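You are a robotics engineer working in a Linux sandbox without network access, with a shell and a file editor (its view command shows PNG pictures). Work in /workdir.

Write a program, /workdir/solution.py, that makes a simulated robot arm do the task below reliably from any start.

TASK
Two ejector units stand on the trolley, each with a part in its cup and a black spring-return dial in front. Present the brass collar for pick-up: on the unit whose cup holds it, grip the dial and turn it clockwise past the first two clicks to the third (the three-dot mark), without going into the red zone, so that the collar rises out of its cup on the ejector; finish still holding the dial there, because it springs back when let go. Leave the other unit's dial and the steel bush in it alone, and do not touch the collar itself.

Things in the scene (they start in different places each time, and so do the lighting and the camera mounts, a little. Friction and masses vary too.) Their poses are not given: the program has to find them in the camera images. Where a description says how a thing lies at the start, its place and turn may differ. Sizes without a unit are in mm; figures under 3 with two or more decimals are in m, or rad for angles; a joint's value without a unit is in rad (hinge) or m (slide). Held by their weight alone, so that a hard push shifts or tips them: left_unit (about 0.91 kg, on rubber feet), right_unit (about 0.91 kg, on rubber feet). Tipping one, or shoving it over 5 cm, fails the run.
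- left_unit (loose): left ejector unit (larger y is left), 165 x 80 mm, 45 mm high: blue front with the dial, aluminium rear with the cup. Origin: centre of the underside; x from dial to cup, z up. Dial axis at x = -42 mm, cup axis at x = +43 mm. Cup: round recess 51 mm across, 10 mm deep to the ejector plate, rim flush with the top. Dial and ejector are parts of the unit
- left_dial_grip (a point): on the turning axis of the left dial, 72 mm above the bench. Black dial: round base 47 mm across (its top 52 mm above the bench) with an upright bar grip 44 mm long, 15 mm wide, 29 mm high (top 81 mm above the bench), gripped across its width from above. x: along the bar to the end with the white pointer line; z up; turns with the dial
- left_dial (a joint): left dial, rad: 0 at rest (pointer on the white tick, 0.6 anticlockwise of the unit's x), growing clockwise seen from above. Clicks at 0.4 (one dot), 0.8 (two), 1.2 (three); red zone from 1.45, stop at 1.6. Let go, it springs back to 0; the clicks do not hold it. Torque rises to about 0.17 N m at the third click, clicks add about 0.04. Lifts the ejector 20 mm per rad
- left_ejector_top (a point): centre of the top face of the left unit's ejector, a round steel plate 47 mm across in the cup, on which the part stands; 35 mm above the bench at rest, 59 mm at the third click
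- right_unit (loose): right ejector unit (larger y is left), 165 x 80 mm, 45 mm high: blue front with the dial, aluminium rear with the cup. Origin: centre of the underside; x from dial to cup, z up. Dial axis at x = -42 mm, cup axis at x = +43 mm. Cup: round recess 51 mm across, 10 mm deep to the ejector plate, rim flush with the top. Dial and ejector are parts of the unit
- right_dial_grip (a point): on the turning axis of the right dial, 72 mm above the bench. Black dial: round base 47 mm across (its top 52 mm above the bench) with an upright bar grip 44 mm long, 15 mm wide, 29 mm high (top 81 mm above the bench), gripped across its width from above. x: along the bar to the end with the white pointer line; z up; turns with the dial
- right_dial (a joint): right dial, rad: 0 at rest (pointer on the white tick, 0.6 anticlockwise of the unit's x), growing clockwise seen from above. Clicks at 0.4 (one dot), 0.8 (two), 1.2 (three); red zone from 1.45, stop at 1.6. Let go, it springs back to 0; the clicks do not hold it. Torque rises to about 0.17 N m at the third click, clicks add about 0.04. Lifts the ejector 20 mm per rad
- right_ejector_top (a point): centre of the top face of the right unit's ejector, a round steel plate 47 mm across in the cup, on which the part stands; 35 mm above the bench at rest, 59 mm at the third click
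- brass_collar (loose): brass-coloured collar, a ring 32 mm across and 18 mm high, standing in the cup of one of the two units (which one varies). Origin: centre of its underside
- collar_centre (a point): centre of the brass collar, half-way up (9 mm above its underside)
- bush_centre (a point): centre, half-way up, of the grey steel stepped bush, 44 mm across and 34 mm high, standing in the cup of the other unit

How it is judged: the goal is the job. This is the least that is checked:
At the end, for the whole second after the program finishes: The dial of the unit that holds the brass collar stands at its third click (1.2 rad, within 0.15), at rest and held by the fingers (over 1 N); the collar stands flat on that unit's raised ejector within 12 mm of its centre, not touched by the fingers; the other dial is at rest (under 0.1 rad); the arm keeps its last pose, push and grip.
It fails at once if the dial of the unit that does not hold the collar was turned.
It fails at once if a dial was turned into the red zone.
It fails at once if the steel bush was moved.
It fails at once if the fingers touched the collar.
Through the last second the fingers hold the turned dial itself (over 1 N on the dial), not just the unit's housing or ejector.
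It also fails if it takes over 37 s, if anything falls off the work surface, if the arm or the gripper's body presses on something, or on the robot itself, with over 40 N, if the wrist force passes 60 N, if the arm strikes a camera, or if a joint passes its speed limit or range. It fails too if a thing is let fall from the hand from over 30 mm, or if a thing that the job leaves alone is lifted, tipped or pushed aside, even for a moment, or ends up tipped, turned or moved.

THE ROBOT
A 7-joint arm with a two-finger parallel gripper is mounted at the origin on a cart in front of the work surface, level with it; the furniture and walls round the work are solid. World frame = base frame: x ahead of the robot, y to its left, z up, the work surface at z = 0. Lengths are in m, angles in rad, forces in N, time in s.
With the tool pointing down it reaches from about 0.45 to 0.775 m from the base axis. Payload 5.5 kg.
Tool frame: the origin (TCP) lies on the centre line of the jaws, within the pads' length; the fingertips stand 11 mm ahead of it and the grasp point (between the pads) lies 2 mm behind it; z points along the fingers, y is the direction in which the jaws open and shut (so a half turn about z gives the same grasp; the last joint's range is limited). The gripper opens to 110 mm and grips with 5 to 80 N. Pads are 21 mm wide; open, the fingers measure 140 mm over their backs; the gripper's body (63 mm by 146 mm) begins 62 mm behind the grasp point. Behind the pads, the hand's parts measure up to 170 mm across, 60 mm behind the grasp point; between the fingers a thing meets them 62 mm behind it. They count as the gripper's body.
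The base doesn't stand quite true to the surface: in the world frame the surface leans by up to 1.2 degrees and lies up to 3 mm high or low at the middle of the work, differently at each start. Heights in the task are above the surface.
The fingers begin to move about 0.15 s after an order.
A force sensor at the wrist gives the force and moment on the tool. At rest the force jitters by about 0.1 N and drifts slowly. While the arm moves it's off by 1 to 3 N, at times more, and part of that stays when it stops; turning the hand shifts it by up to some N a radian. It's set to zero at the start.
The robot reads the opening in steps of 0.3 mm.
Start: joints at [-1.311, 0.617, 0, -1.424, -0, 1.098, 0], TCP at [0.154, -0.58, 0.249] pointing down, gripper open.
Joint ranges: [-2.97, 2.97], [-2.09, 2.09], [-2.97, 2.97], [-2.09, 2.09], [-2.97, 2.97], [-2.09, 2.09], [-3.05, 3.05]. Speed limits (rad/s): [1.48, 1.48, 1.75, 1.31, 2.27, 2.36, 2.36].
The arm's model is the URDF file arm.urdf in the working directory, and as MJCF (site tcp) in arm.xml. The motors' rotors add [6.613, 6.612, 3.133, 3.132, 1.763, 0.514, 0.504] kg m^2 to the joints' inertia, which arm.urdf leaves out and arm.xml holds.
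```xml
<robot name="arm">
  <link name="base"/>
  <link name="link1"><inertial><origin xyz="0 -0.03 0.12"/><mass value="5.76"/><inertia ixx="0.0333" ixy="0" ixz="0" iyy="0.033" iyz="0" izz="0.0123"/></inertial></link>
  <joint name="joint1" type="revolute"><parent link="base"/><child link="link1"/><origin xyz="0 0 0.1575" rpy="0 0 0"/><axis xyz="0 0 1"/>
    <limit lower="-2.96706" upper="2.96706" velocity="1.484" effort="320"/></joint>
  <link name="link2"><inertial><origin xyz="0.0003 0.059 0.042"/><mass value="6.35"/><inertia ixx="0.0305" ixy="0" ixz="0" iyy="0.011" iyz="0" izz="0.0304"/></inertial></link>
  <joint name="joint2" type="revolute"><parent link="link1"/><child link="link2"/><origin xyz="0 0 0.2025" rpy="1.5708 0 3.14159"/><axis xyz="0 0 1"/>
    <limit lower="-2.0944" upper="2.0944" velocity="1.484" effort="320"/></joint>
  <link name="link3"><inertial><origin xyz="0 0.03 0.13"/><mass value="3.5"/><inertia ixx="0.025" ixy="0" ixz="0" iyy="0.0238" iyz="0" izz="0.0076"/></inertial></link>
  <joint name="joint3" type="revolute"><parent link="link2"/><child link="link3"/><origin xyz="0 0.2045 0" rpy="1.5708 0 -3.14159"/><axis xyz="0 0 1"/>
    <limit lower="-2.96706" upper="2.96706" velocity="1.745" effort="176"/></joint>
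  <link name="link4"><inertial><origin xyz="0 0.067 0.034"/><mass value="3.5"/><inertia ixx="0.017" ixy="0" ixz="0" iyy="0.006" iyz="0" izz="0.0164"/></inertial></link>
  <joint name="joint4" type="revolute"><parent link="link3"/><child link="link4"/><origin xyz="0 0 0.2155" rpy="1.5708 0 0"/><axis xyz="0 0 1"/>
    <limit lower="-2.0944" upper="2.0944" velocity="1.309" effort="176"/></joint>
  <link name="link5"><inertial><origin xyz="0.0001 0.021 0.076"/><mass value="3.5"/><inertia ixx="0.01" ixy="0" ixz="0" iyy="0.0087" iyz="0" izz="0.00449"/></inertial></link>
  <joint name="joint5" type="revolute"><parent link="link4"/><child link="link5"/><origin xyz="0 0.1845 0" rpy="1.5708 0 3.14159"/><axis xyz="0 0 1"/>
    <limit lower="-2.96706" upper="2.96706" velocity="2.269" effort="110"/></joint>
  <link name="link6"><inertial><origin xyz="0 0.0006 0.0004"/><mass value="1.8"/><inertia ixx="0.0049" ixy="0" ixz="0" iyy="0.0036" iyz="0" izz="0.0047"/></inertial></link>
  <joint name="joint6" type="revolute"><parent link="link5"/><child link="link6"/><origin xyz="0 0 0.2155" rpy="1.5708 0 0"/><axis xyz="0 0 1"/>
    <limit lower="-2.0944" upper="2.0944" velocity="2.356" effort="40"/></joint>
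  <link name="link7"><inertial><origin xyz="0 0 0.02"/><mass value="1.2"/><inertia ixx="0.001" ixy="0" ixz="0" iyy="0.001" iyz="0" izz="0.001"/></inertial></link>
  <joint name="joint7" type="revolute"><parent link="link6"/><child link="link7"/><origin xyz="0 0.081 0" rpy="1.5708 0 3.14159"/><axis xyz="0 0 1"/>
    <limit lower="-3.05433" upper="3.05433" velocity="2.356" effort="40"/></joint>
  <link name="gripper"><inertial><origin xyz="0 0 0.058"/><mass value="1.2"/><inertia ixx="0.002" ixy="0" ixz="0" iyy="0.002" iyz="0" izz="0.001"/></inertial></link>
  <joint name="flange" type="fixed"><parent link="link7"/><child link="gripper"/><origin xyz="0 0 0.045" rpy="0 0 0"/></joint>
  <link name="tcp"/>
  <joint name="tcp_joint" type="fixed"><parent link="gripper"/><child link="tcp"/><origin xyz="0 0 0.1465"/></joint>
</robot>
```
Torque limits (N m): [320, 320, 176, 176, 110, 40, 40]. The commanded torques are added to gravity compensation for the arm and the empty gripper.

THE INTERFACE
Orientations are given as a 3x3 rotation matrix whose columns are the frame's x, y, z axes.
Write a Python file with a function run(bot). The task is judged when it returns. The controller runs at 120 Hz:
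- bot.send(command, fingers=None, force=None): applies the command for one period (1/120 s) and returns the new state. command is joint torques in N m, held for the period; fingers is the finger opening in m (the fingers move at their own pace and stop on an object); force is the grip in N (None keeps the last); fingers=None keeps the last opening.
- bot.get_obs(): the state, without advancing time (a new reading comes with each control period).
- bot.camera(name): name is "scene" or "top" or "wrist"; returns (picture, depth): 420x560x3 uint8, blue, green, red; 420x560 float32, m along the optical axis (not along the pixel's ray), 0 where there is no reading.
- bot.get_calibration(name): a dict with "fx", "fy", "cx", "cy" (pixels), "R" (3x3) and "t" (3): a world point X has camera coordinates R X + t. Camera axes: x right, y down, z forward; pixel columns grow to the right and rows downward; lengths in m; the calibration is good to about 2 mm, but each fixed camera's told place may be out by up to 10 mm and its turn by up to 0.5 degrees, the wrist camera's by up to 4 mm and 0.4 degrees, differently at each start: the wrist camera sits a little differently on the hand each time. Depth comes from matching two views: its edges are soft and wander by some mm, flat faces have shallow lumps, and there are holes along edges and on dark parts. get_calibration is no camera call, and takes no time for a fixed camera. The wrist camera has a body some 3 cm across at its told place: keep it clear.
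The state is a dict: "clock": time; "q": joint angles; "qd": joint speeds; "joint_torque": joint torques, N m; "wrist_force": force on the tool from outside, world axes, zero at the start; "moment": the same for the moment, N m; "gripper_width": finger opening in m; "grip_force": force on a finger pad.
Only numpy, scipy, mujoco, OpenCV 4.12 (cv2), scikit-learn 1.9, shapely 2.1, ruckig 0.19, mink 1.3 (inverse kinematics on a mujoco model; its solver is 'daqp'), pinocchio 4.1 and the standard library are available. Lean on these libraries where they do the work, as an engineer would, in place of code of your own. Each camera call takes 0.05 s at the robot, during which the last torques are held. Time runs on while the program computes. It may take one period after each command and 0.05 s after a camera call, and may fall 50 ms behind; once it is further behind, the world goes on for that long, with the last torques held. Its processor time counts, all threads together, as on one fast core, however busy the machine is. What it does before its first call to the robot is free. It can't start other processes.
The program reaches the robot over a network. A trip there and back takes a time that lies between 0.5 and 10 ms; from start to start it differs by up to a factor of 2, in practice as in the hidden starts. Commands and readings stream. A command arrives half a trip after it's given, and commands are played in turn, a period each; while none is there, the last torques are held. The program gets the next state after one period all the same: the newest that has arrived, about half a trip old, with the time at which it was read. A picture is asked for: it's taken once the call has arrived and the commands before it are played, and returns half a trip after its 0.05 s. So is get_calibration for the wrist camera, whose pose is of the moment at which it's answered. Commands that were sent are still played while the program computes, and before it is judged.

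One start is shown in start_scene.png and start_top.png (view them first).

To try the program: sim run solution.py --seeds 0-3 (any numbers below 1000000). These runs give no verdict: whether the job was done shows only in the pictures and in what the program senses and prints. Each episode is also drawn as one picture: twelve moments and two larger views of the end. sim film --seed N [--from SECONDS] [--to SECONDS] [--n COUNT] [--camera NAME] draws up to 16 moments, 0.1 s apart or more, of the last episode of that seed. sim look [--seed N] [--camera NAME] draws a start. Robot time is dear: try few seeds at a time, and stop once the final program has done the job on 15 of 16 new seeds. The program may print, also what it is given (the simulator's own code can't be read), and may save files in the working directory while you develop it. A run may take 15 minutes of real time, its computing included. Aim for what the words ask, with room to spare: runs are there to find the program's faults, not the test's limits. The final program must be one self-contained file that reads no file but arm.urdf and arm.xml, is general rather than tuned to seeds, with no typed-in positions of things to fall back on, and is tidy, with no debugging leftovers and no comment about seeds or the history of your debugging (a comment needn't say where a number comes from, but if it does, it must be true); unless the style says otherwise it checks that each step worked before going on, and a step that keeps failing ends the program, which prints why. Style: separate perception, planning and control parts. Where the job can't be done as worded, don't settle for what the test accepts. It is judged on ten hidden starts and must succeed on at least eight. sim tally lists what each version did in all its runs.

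View /workdir/start_scene.png

View /workdir/start_top.png

```bash
cd /workdir; ls -la; cat arm.xml; sim --help; nproc
```

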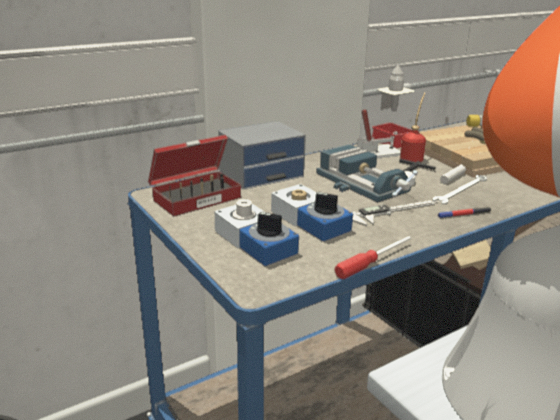

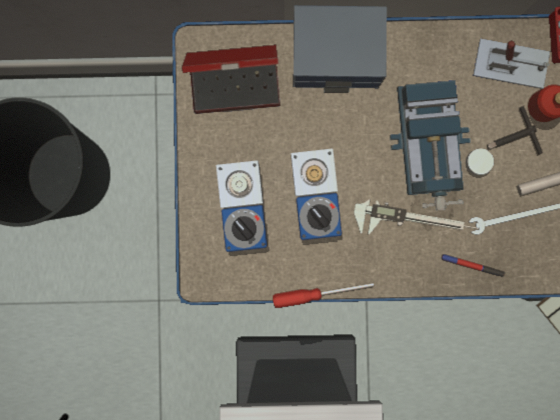

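```text
total 700
drwxr-xr-x  3 agent agent   4096 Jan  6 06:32 .
drwxr-xr-x 23 root  root    4096 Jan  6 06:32 ..
-rw-r--r--  1 agent agent   3287 Jan  1  1970 arm.urdf
-rw-r--r--  1 agent agent   2241 Jan  1  1970 arm.xml
drwxr-xr-x  2 agent agent   4096 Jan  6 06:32 pics
-rw-r--r--  1 agent agent 386920 Jan  1  1970 start_scene.png
-rw-r--r--  1 agent agent 303268 Jan  1  1970 start_top.png
<mujoco model="arm">
  <compiler angle="radian" eulerseq="XYZ"/>
  <worldbody>
    <body name="link1" pos="0 0 0.1575" euler="0 0 0">
      <joint name="joint1" axis="0 0 1" range="-2.96706 2.96706" armature="6.61"/>
      <inertial pos="0 -0.03 0.12" mass="5.76" fullinertia="0.0333 0.033 0.0123 0 0 0"/>
      <body name="link2" pos="0 0 0.2025" euler="1.5708 0 3.14159">
        <joint name="joint2" axis="0 0 1" range="-2.0944 2.0944" armature="6.61"/>
        <inertial pos="0.0003 0.059 0.042" mass="6.35" fullinertia="0.0305 0.011 0.0304 0 0 0"/>
        <body name="link3" pos="0 0.2045 0" euler="1.5708 0 -3.14159">
          <joint name="joint3" axis="0 0 1" range="-2.96706 2.96706" armature="3.13"/>
          <inertial pos="0 0.03 0.13" mass="3.5" fullinertia="0.025 0.0238 0.0076 0 0 0"/>
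          <body name="link4" pos="0 0 0.2155" euler="1.5708 0 0">
            <joint name="joint4" axis="0 0 1" range="-2.0944 2.0944" armature="3.13"/>
            <inertial pos="0 0.067 0.034" mass="3.5" fullinertia="0.017 0.006 0.0164 0 0 0"/>
            <body name="link5" pos="0 0.1845 0" euler="1.5708 0 3.14159">
              <joint name="joint5" axis="0 0 1" range="-2.96706 2.96706" armature="1.76"/>
              <inertial pos="0.0001 0.021 0.076" mass="3.5" fullinertia="0.01 0.0087 0.00449 0 0 0"/>
              <body name="link6" pos="0 0 0.2155" euler="1.5708 0 0">
                <joint name="joint6" axis="0 0 1" range="-2.0944 2.0944" armature="0.514"/>
                <inertial pos="0 0.0006 0.0004" mass="1.8" fullinertia="0.0049 0.0036 0.0047 0 0 0"/>
                <body name="link7" pos="0 0.081 0" euler="1.5708 0 3.14159">
                  <joint name="joint7" axis="0 0 1" range="-3.05433 3.05433" armature="0.504"/>
                  <inertial pos="0 0 0.02" mass="1.2" fullinertia="0.001 0.001 0.001 0 0 0"/>
                  <body name="gripper" pos="0 0 0.045" euler="0 0 0">
                    <inertial pos="0 0 0.058" mass="1.2" diaginertia="0.002 0.002 0.001"/>
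                    <site name="tcp" pos="0 0 0.1465"/>
                  </body>
                </body>
              </body>
            </body>
          </body>
        </body>
      </body>
    </body>
  </worldbody>
</mujoco>usage: sim [-h] {run,look,film,tally} ...

positional arguments:
  {run,look,film,tally}

options:
  -h, --help            show this help message and exit
4
```

```bash
cd /workdir; for c in run look film tally; do sim $c --help; done; ls pics; python -c "
import cv2
im=cv2.imread('start_top.png');print(im.shape)
cv2.imwrite('pics/z.png',cv2.resize(im[130:270,200:360],None,fx=6,fy=6,interpolation=cv2.INTER_CUBIC))"; for s in 1 2 3 4 5 6; do sim look --seed $s --camera top; done
```

View /workdir/pics/z.png

```text
usage: sim run [-h] [--seeds SEEDS] [--film] program

positional arguments:
  program

options:
  -h, --help     show this help message and exit
  --seeds SEEDS
  --film
usage: sim look [-h] [--seed SEED] [--camera CAMERA]

options:
  -h, --help       show this help message and exit
  --seed SEED
  --camera CAMERA
usage: sim film [-h] [--seed SEED] [--from START] [--to STOP] [--n N]
                [--camera CAMERA]

options:
  -h, --help       show this help message and exit
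  --seed SEED
  --from START
  --to STOP
  --n N
  --camera CAMERA
usage: sim tally [-h] [program]

positional arguments:
  program

options:
  -h, --help  show this help message and exit
(420, 560, 3)
picture: /workdir/pics/look_1.png
picture: /workdir/pics/look_2.png
picture: /workdir/pics/look_3.png
picture: /workdir/pics/look_4.png
picture: /workdir/pics/look_5.png
picture: /workdir/pics/look_6.png
```

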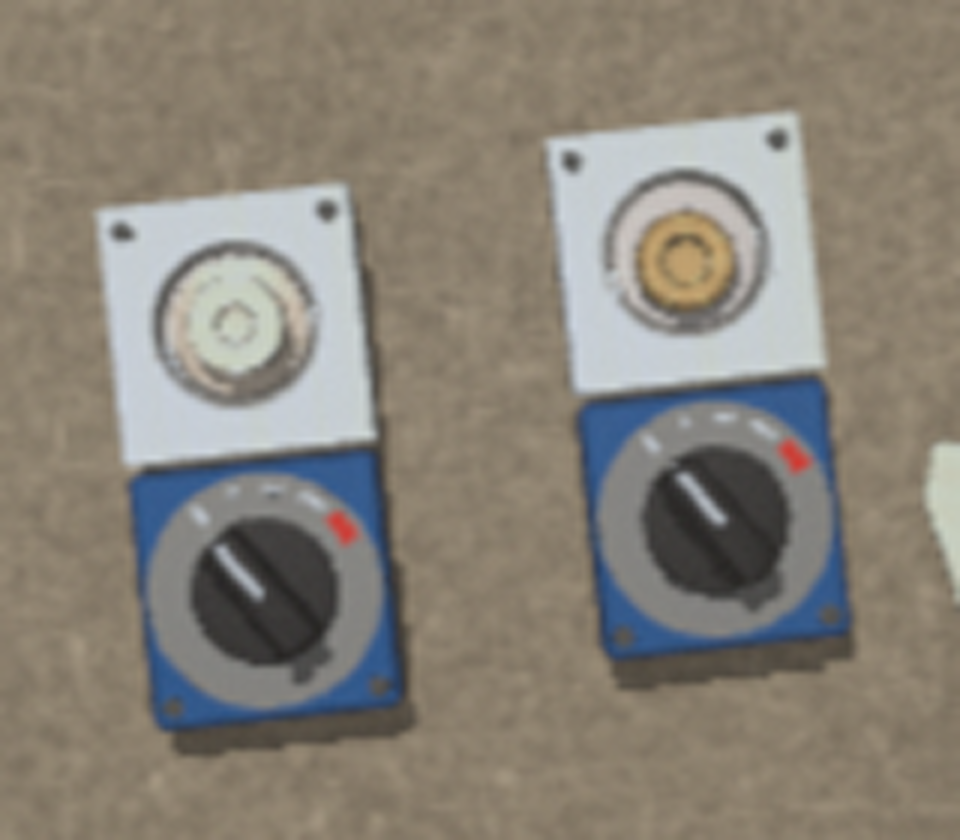

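```bash
cd /workdir; python -c "
import cv2,numpy as np
ims=[cv2.imread(f'pics/look_{i}.png') for i in range(1,7)];print(ims[0].shape)
cv2.imwrite('pics/z.png',np.vstack([np.hstack(ims[:3]),np.hstack(ims[3:])]))"
```

View /workdir/pics/z.png

```text
(420, 560, 3)
```

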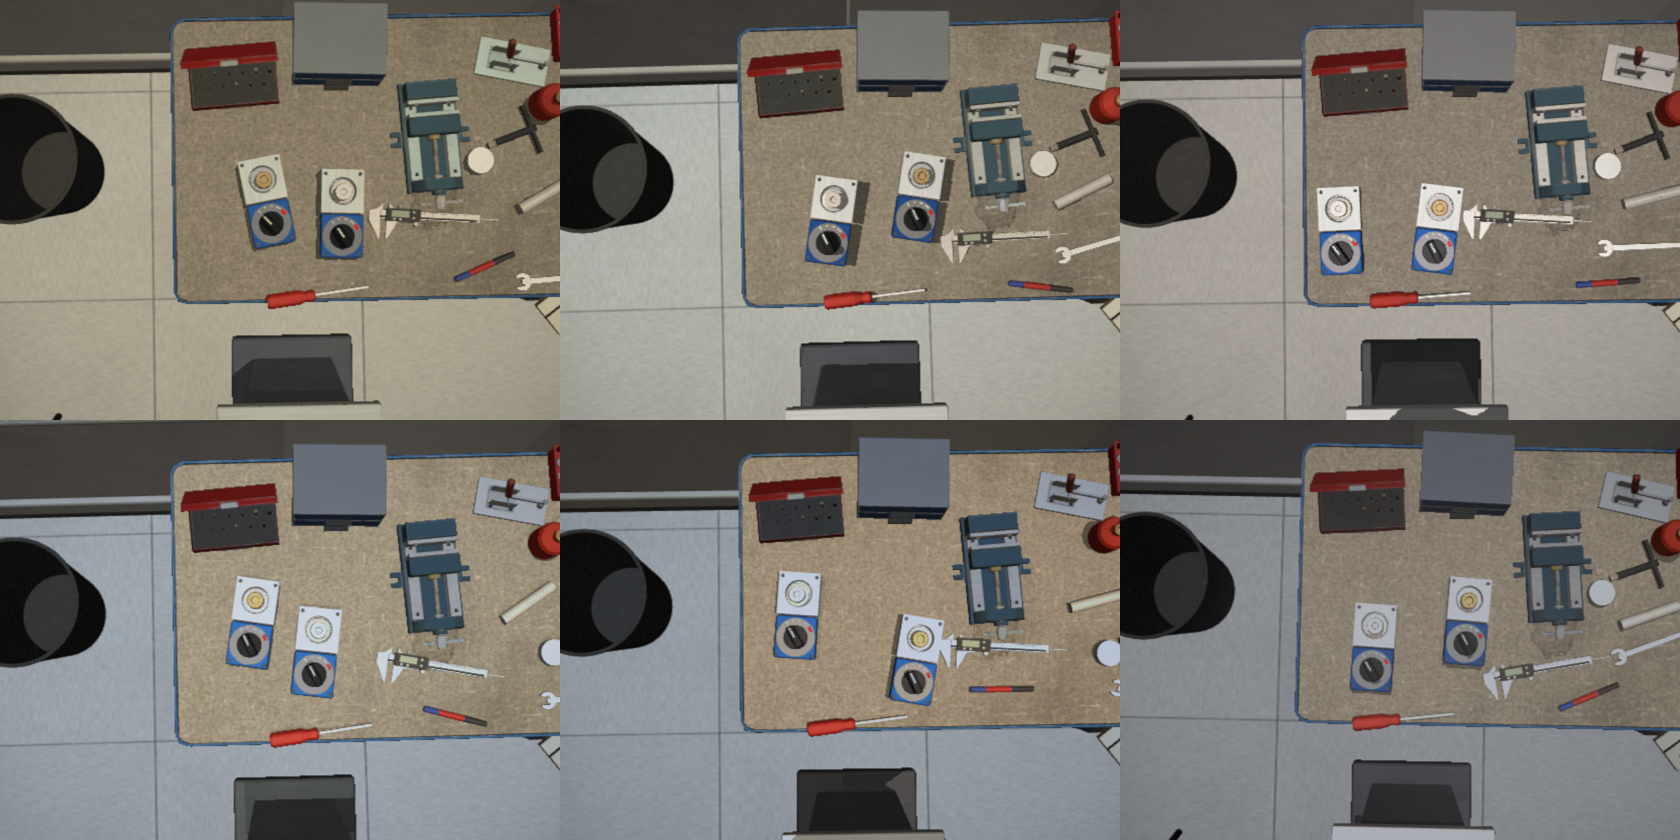

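```bash
cd /workdir; mkdir -p data; cat > probe0.py <<'E'
import numpy as np, pickle, glob
def run(bot):
    d={}
    s=bot.get_obs(); print(s)
    for n in ("top","scene","wrist"):
        d[n]=(*bot.camera(n),bot.get_calibration(n)); print(n,d[n][2],bot.get_obs()['clock'])
    d['obs']=bot.get_obs()
    for i in range(6):
        s=bot.send(np.zeros(7)); print(s['clock'],s['q'],s['qd'],s['joint_torque'])
    pickle.dump(d,open('data/p0_%d.pkl'%len(glob.glob('data/p0_*')),'wb'))
E
sim run probe0.py --seeds 1; ls data pics
```

```text
seed 1: ran (1.5 s)
  peaks (forces smoothed over 0.04 s; joint_speed as a share of its limit): {'wrist_N': 0.47, 'joint_speed': 0.01}
  printed:
    {'clock': 0.0, 'q': array([-1.31100867e+00,  6.17865344e-01,  5.27475101e-07, -1.42482464e+00,
            1.82839637e-05,  1.09830277e+00, -1.57026669e-06]), 'qd': array([-0.00193259, -0.00010352,  0.00242169,  0.00187158,  0.00134325,
            0.00175944,  0.00098574]), 'joint_torque': array([ 9.71503657e-01, -6.00708228e+01,  3.48301576e-02,  2.48066510e+01,
           -5.54031902e-01,  5.52293125e-03,  3.70998099e-02]), 'wrist_force': array([0., 0., 0.]), 'moment': array([ 0.00607638, -0.01390247,  0.00411319]), 'grip_force': 0.0, 'gripper_width': 0.1106}
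    top {'fx': 710.1745975561925, 'fy': 710.1745975561925, 'cx': 284.0467862045454, 'cy': 203.7230103381385, 'R': array([[-0.01909759, -0.99980626,  0.00476785],
           [-0.99971207,  0.01902607, -0.01462157],
           [ 0.01452802, -0.00504571, -0.99988173]]), 't': array([0.04367657, 0.53196376, 1.37296672])} 0.05
    scene {'fx': 561.5796888705959, 'fy': 561.5796888705959, 'cx': 283.62903564084803, 'cy': 201.10175395174048, 'R': array([[-0.53531494, -0.84464711,  0.00302911],
           [-0.35585185,  0.22227415, -0.90772444],
           [ 0.76603353, -0.48699637, -0.41955591]]), 't': array([0.34805185, 0.25141443, 0.69935535])} 0.1
    wrist {'fx': 308.50036948995876, 'fy': 308.50036948995876, 'cx': 282.39733950927126, 'cy': 205.415049409786, 'R': array([[-9.66666298e-01, -2.56039292e-01, -3.87122663e-04],
           [-2.45155704e-01,  9.25137480e-01,  2.89860870e-01],
           [-7.38576303e-02,  2.80293640e-01, -9.57068715e-01]]), 't': array([0.00486269, 0.53702225, 0.55366061])} 0.15
    0.1583 [-1.31100734e+00  6.17867731e-01  7.30889602e-07 -1.42481280e+00
      1.63867091e-05  1.09829156e+00 -1.75062330e-07] [ 2.14930313e-03  2.10480574e-03 -1.05299578e-03  2.64093453e-05
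      2.14318935e-03  1.80842790e-03 -2.82189550e-03] [ 9.86024825e-01 -6.01341726e+01 -1.62060232e-02  2.47834139e+01
     -6.12567850e-01  5.71614613e-03 -9.27368014e-05]
    0.1667 [-1.31100655e+00  6.17866685e-01  4.05971600e-06 -1.42481170e+00
      1.29852100e-05  1.09828808e+00  2.57954996e-06] [-5.46044268e-04  1.97592827e-04 -2.67065656e-03  1.37660731e-03
     -5.49135962e-04 -1.25246945e-05 -1.51516707e-03] [ 1.02544062e+00 -6.01489503e+01 -1.57604527e-02  2.47572358e+01
     -5.83373070e-01 -1.82653903e-02  2.57878395e-02]
    0.175 [-1.31100669e+00  6.17872321e-01  2.59491803e-06 -1.42480808e+00
      1.28354168e-05  1.09828584e+00 -5.23589677e-06] [-0.00052213 -0.00134129 -0.00277267  0.00179821  0.00091551 -0.00059657
     -0.00035298] [ 9.85629179e-01 -6.01101882e+01  1.05407709e-02  2.47578711e+01
     -5.36129928e-01 -1.09742273e-03 -9.44092109e-03]
    0.1833 [-1.31101140e+00  6.17865515e-01  3.07317518e-06 -1.42480983e+00
      1.96784655e-05  1.09828935e+00 -3.94419920e-06] [ 5.42272925e-04  5.55777765e-04  5.63679509e-04  4.92171172e-05
     -4.22642081e-04 -1.37937544e-03  5.31042570e-04] [ 9.55076660e-01 -6.00414425e+01  4.11096258e-03  2.47483696e+01
     -5.49894217e-01 -7.81901481e-04  2.84940784e-02]
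    0.1917 [-1.31100656e+00  6.17867814e-01  5.18882602e-06 -1.42480873e+00
      1.15344119e-05  1.09828716e+00 -2.50073539e-06] [ 0.00031995  0.00014068  0.00094553 -0.00081207  0.00172457 -0.00063176
      0.00049498] [ 1.03275981e+00 -6.00779230e+01 -5.13776120e-02  2.47542601e+01
     -5.90384472e-01  6.95718143e-03  1.34386650e-02]
    0.2 [-1.31100675e+00  6.17874014e-01 -1.08322479e-06 -1.42480822e+00
      1.60717125e-05  1.09828893e+00  2.57891944e-06] [ 1.47307240e-04  1.54817425e-03  1.01103335e-03 -1.20254136e-03
      1.44845743e-03 -9.43962626e-05 -3.55478580e-03] [ 1.00050234e+00 -6.00663323e+01 -6.28786050e-02  2.47573972e+01
     -5.87946479e-01 -5.28011375e-02  3.44699295e-02]
seed 1 drawn, picture: /workdir/pics/film_1_1.png
1 run
data:
p0_0.pkl

pics:
film_1_1.png
look_1.png
look_2.png
look_3.png
look_4.png
look_5.png
look_6.png
z.png
```

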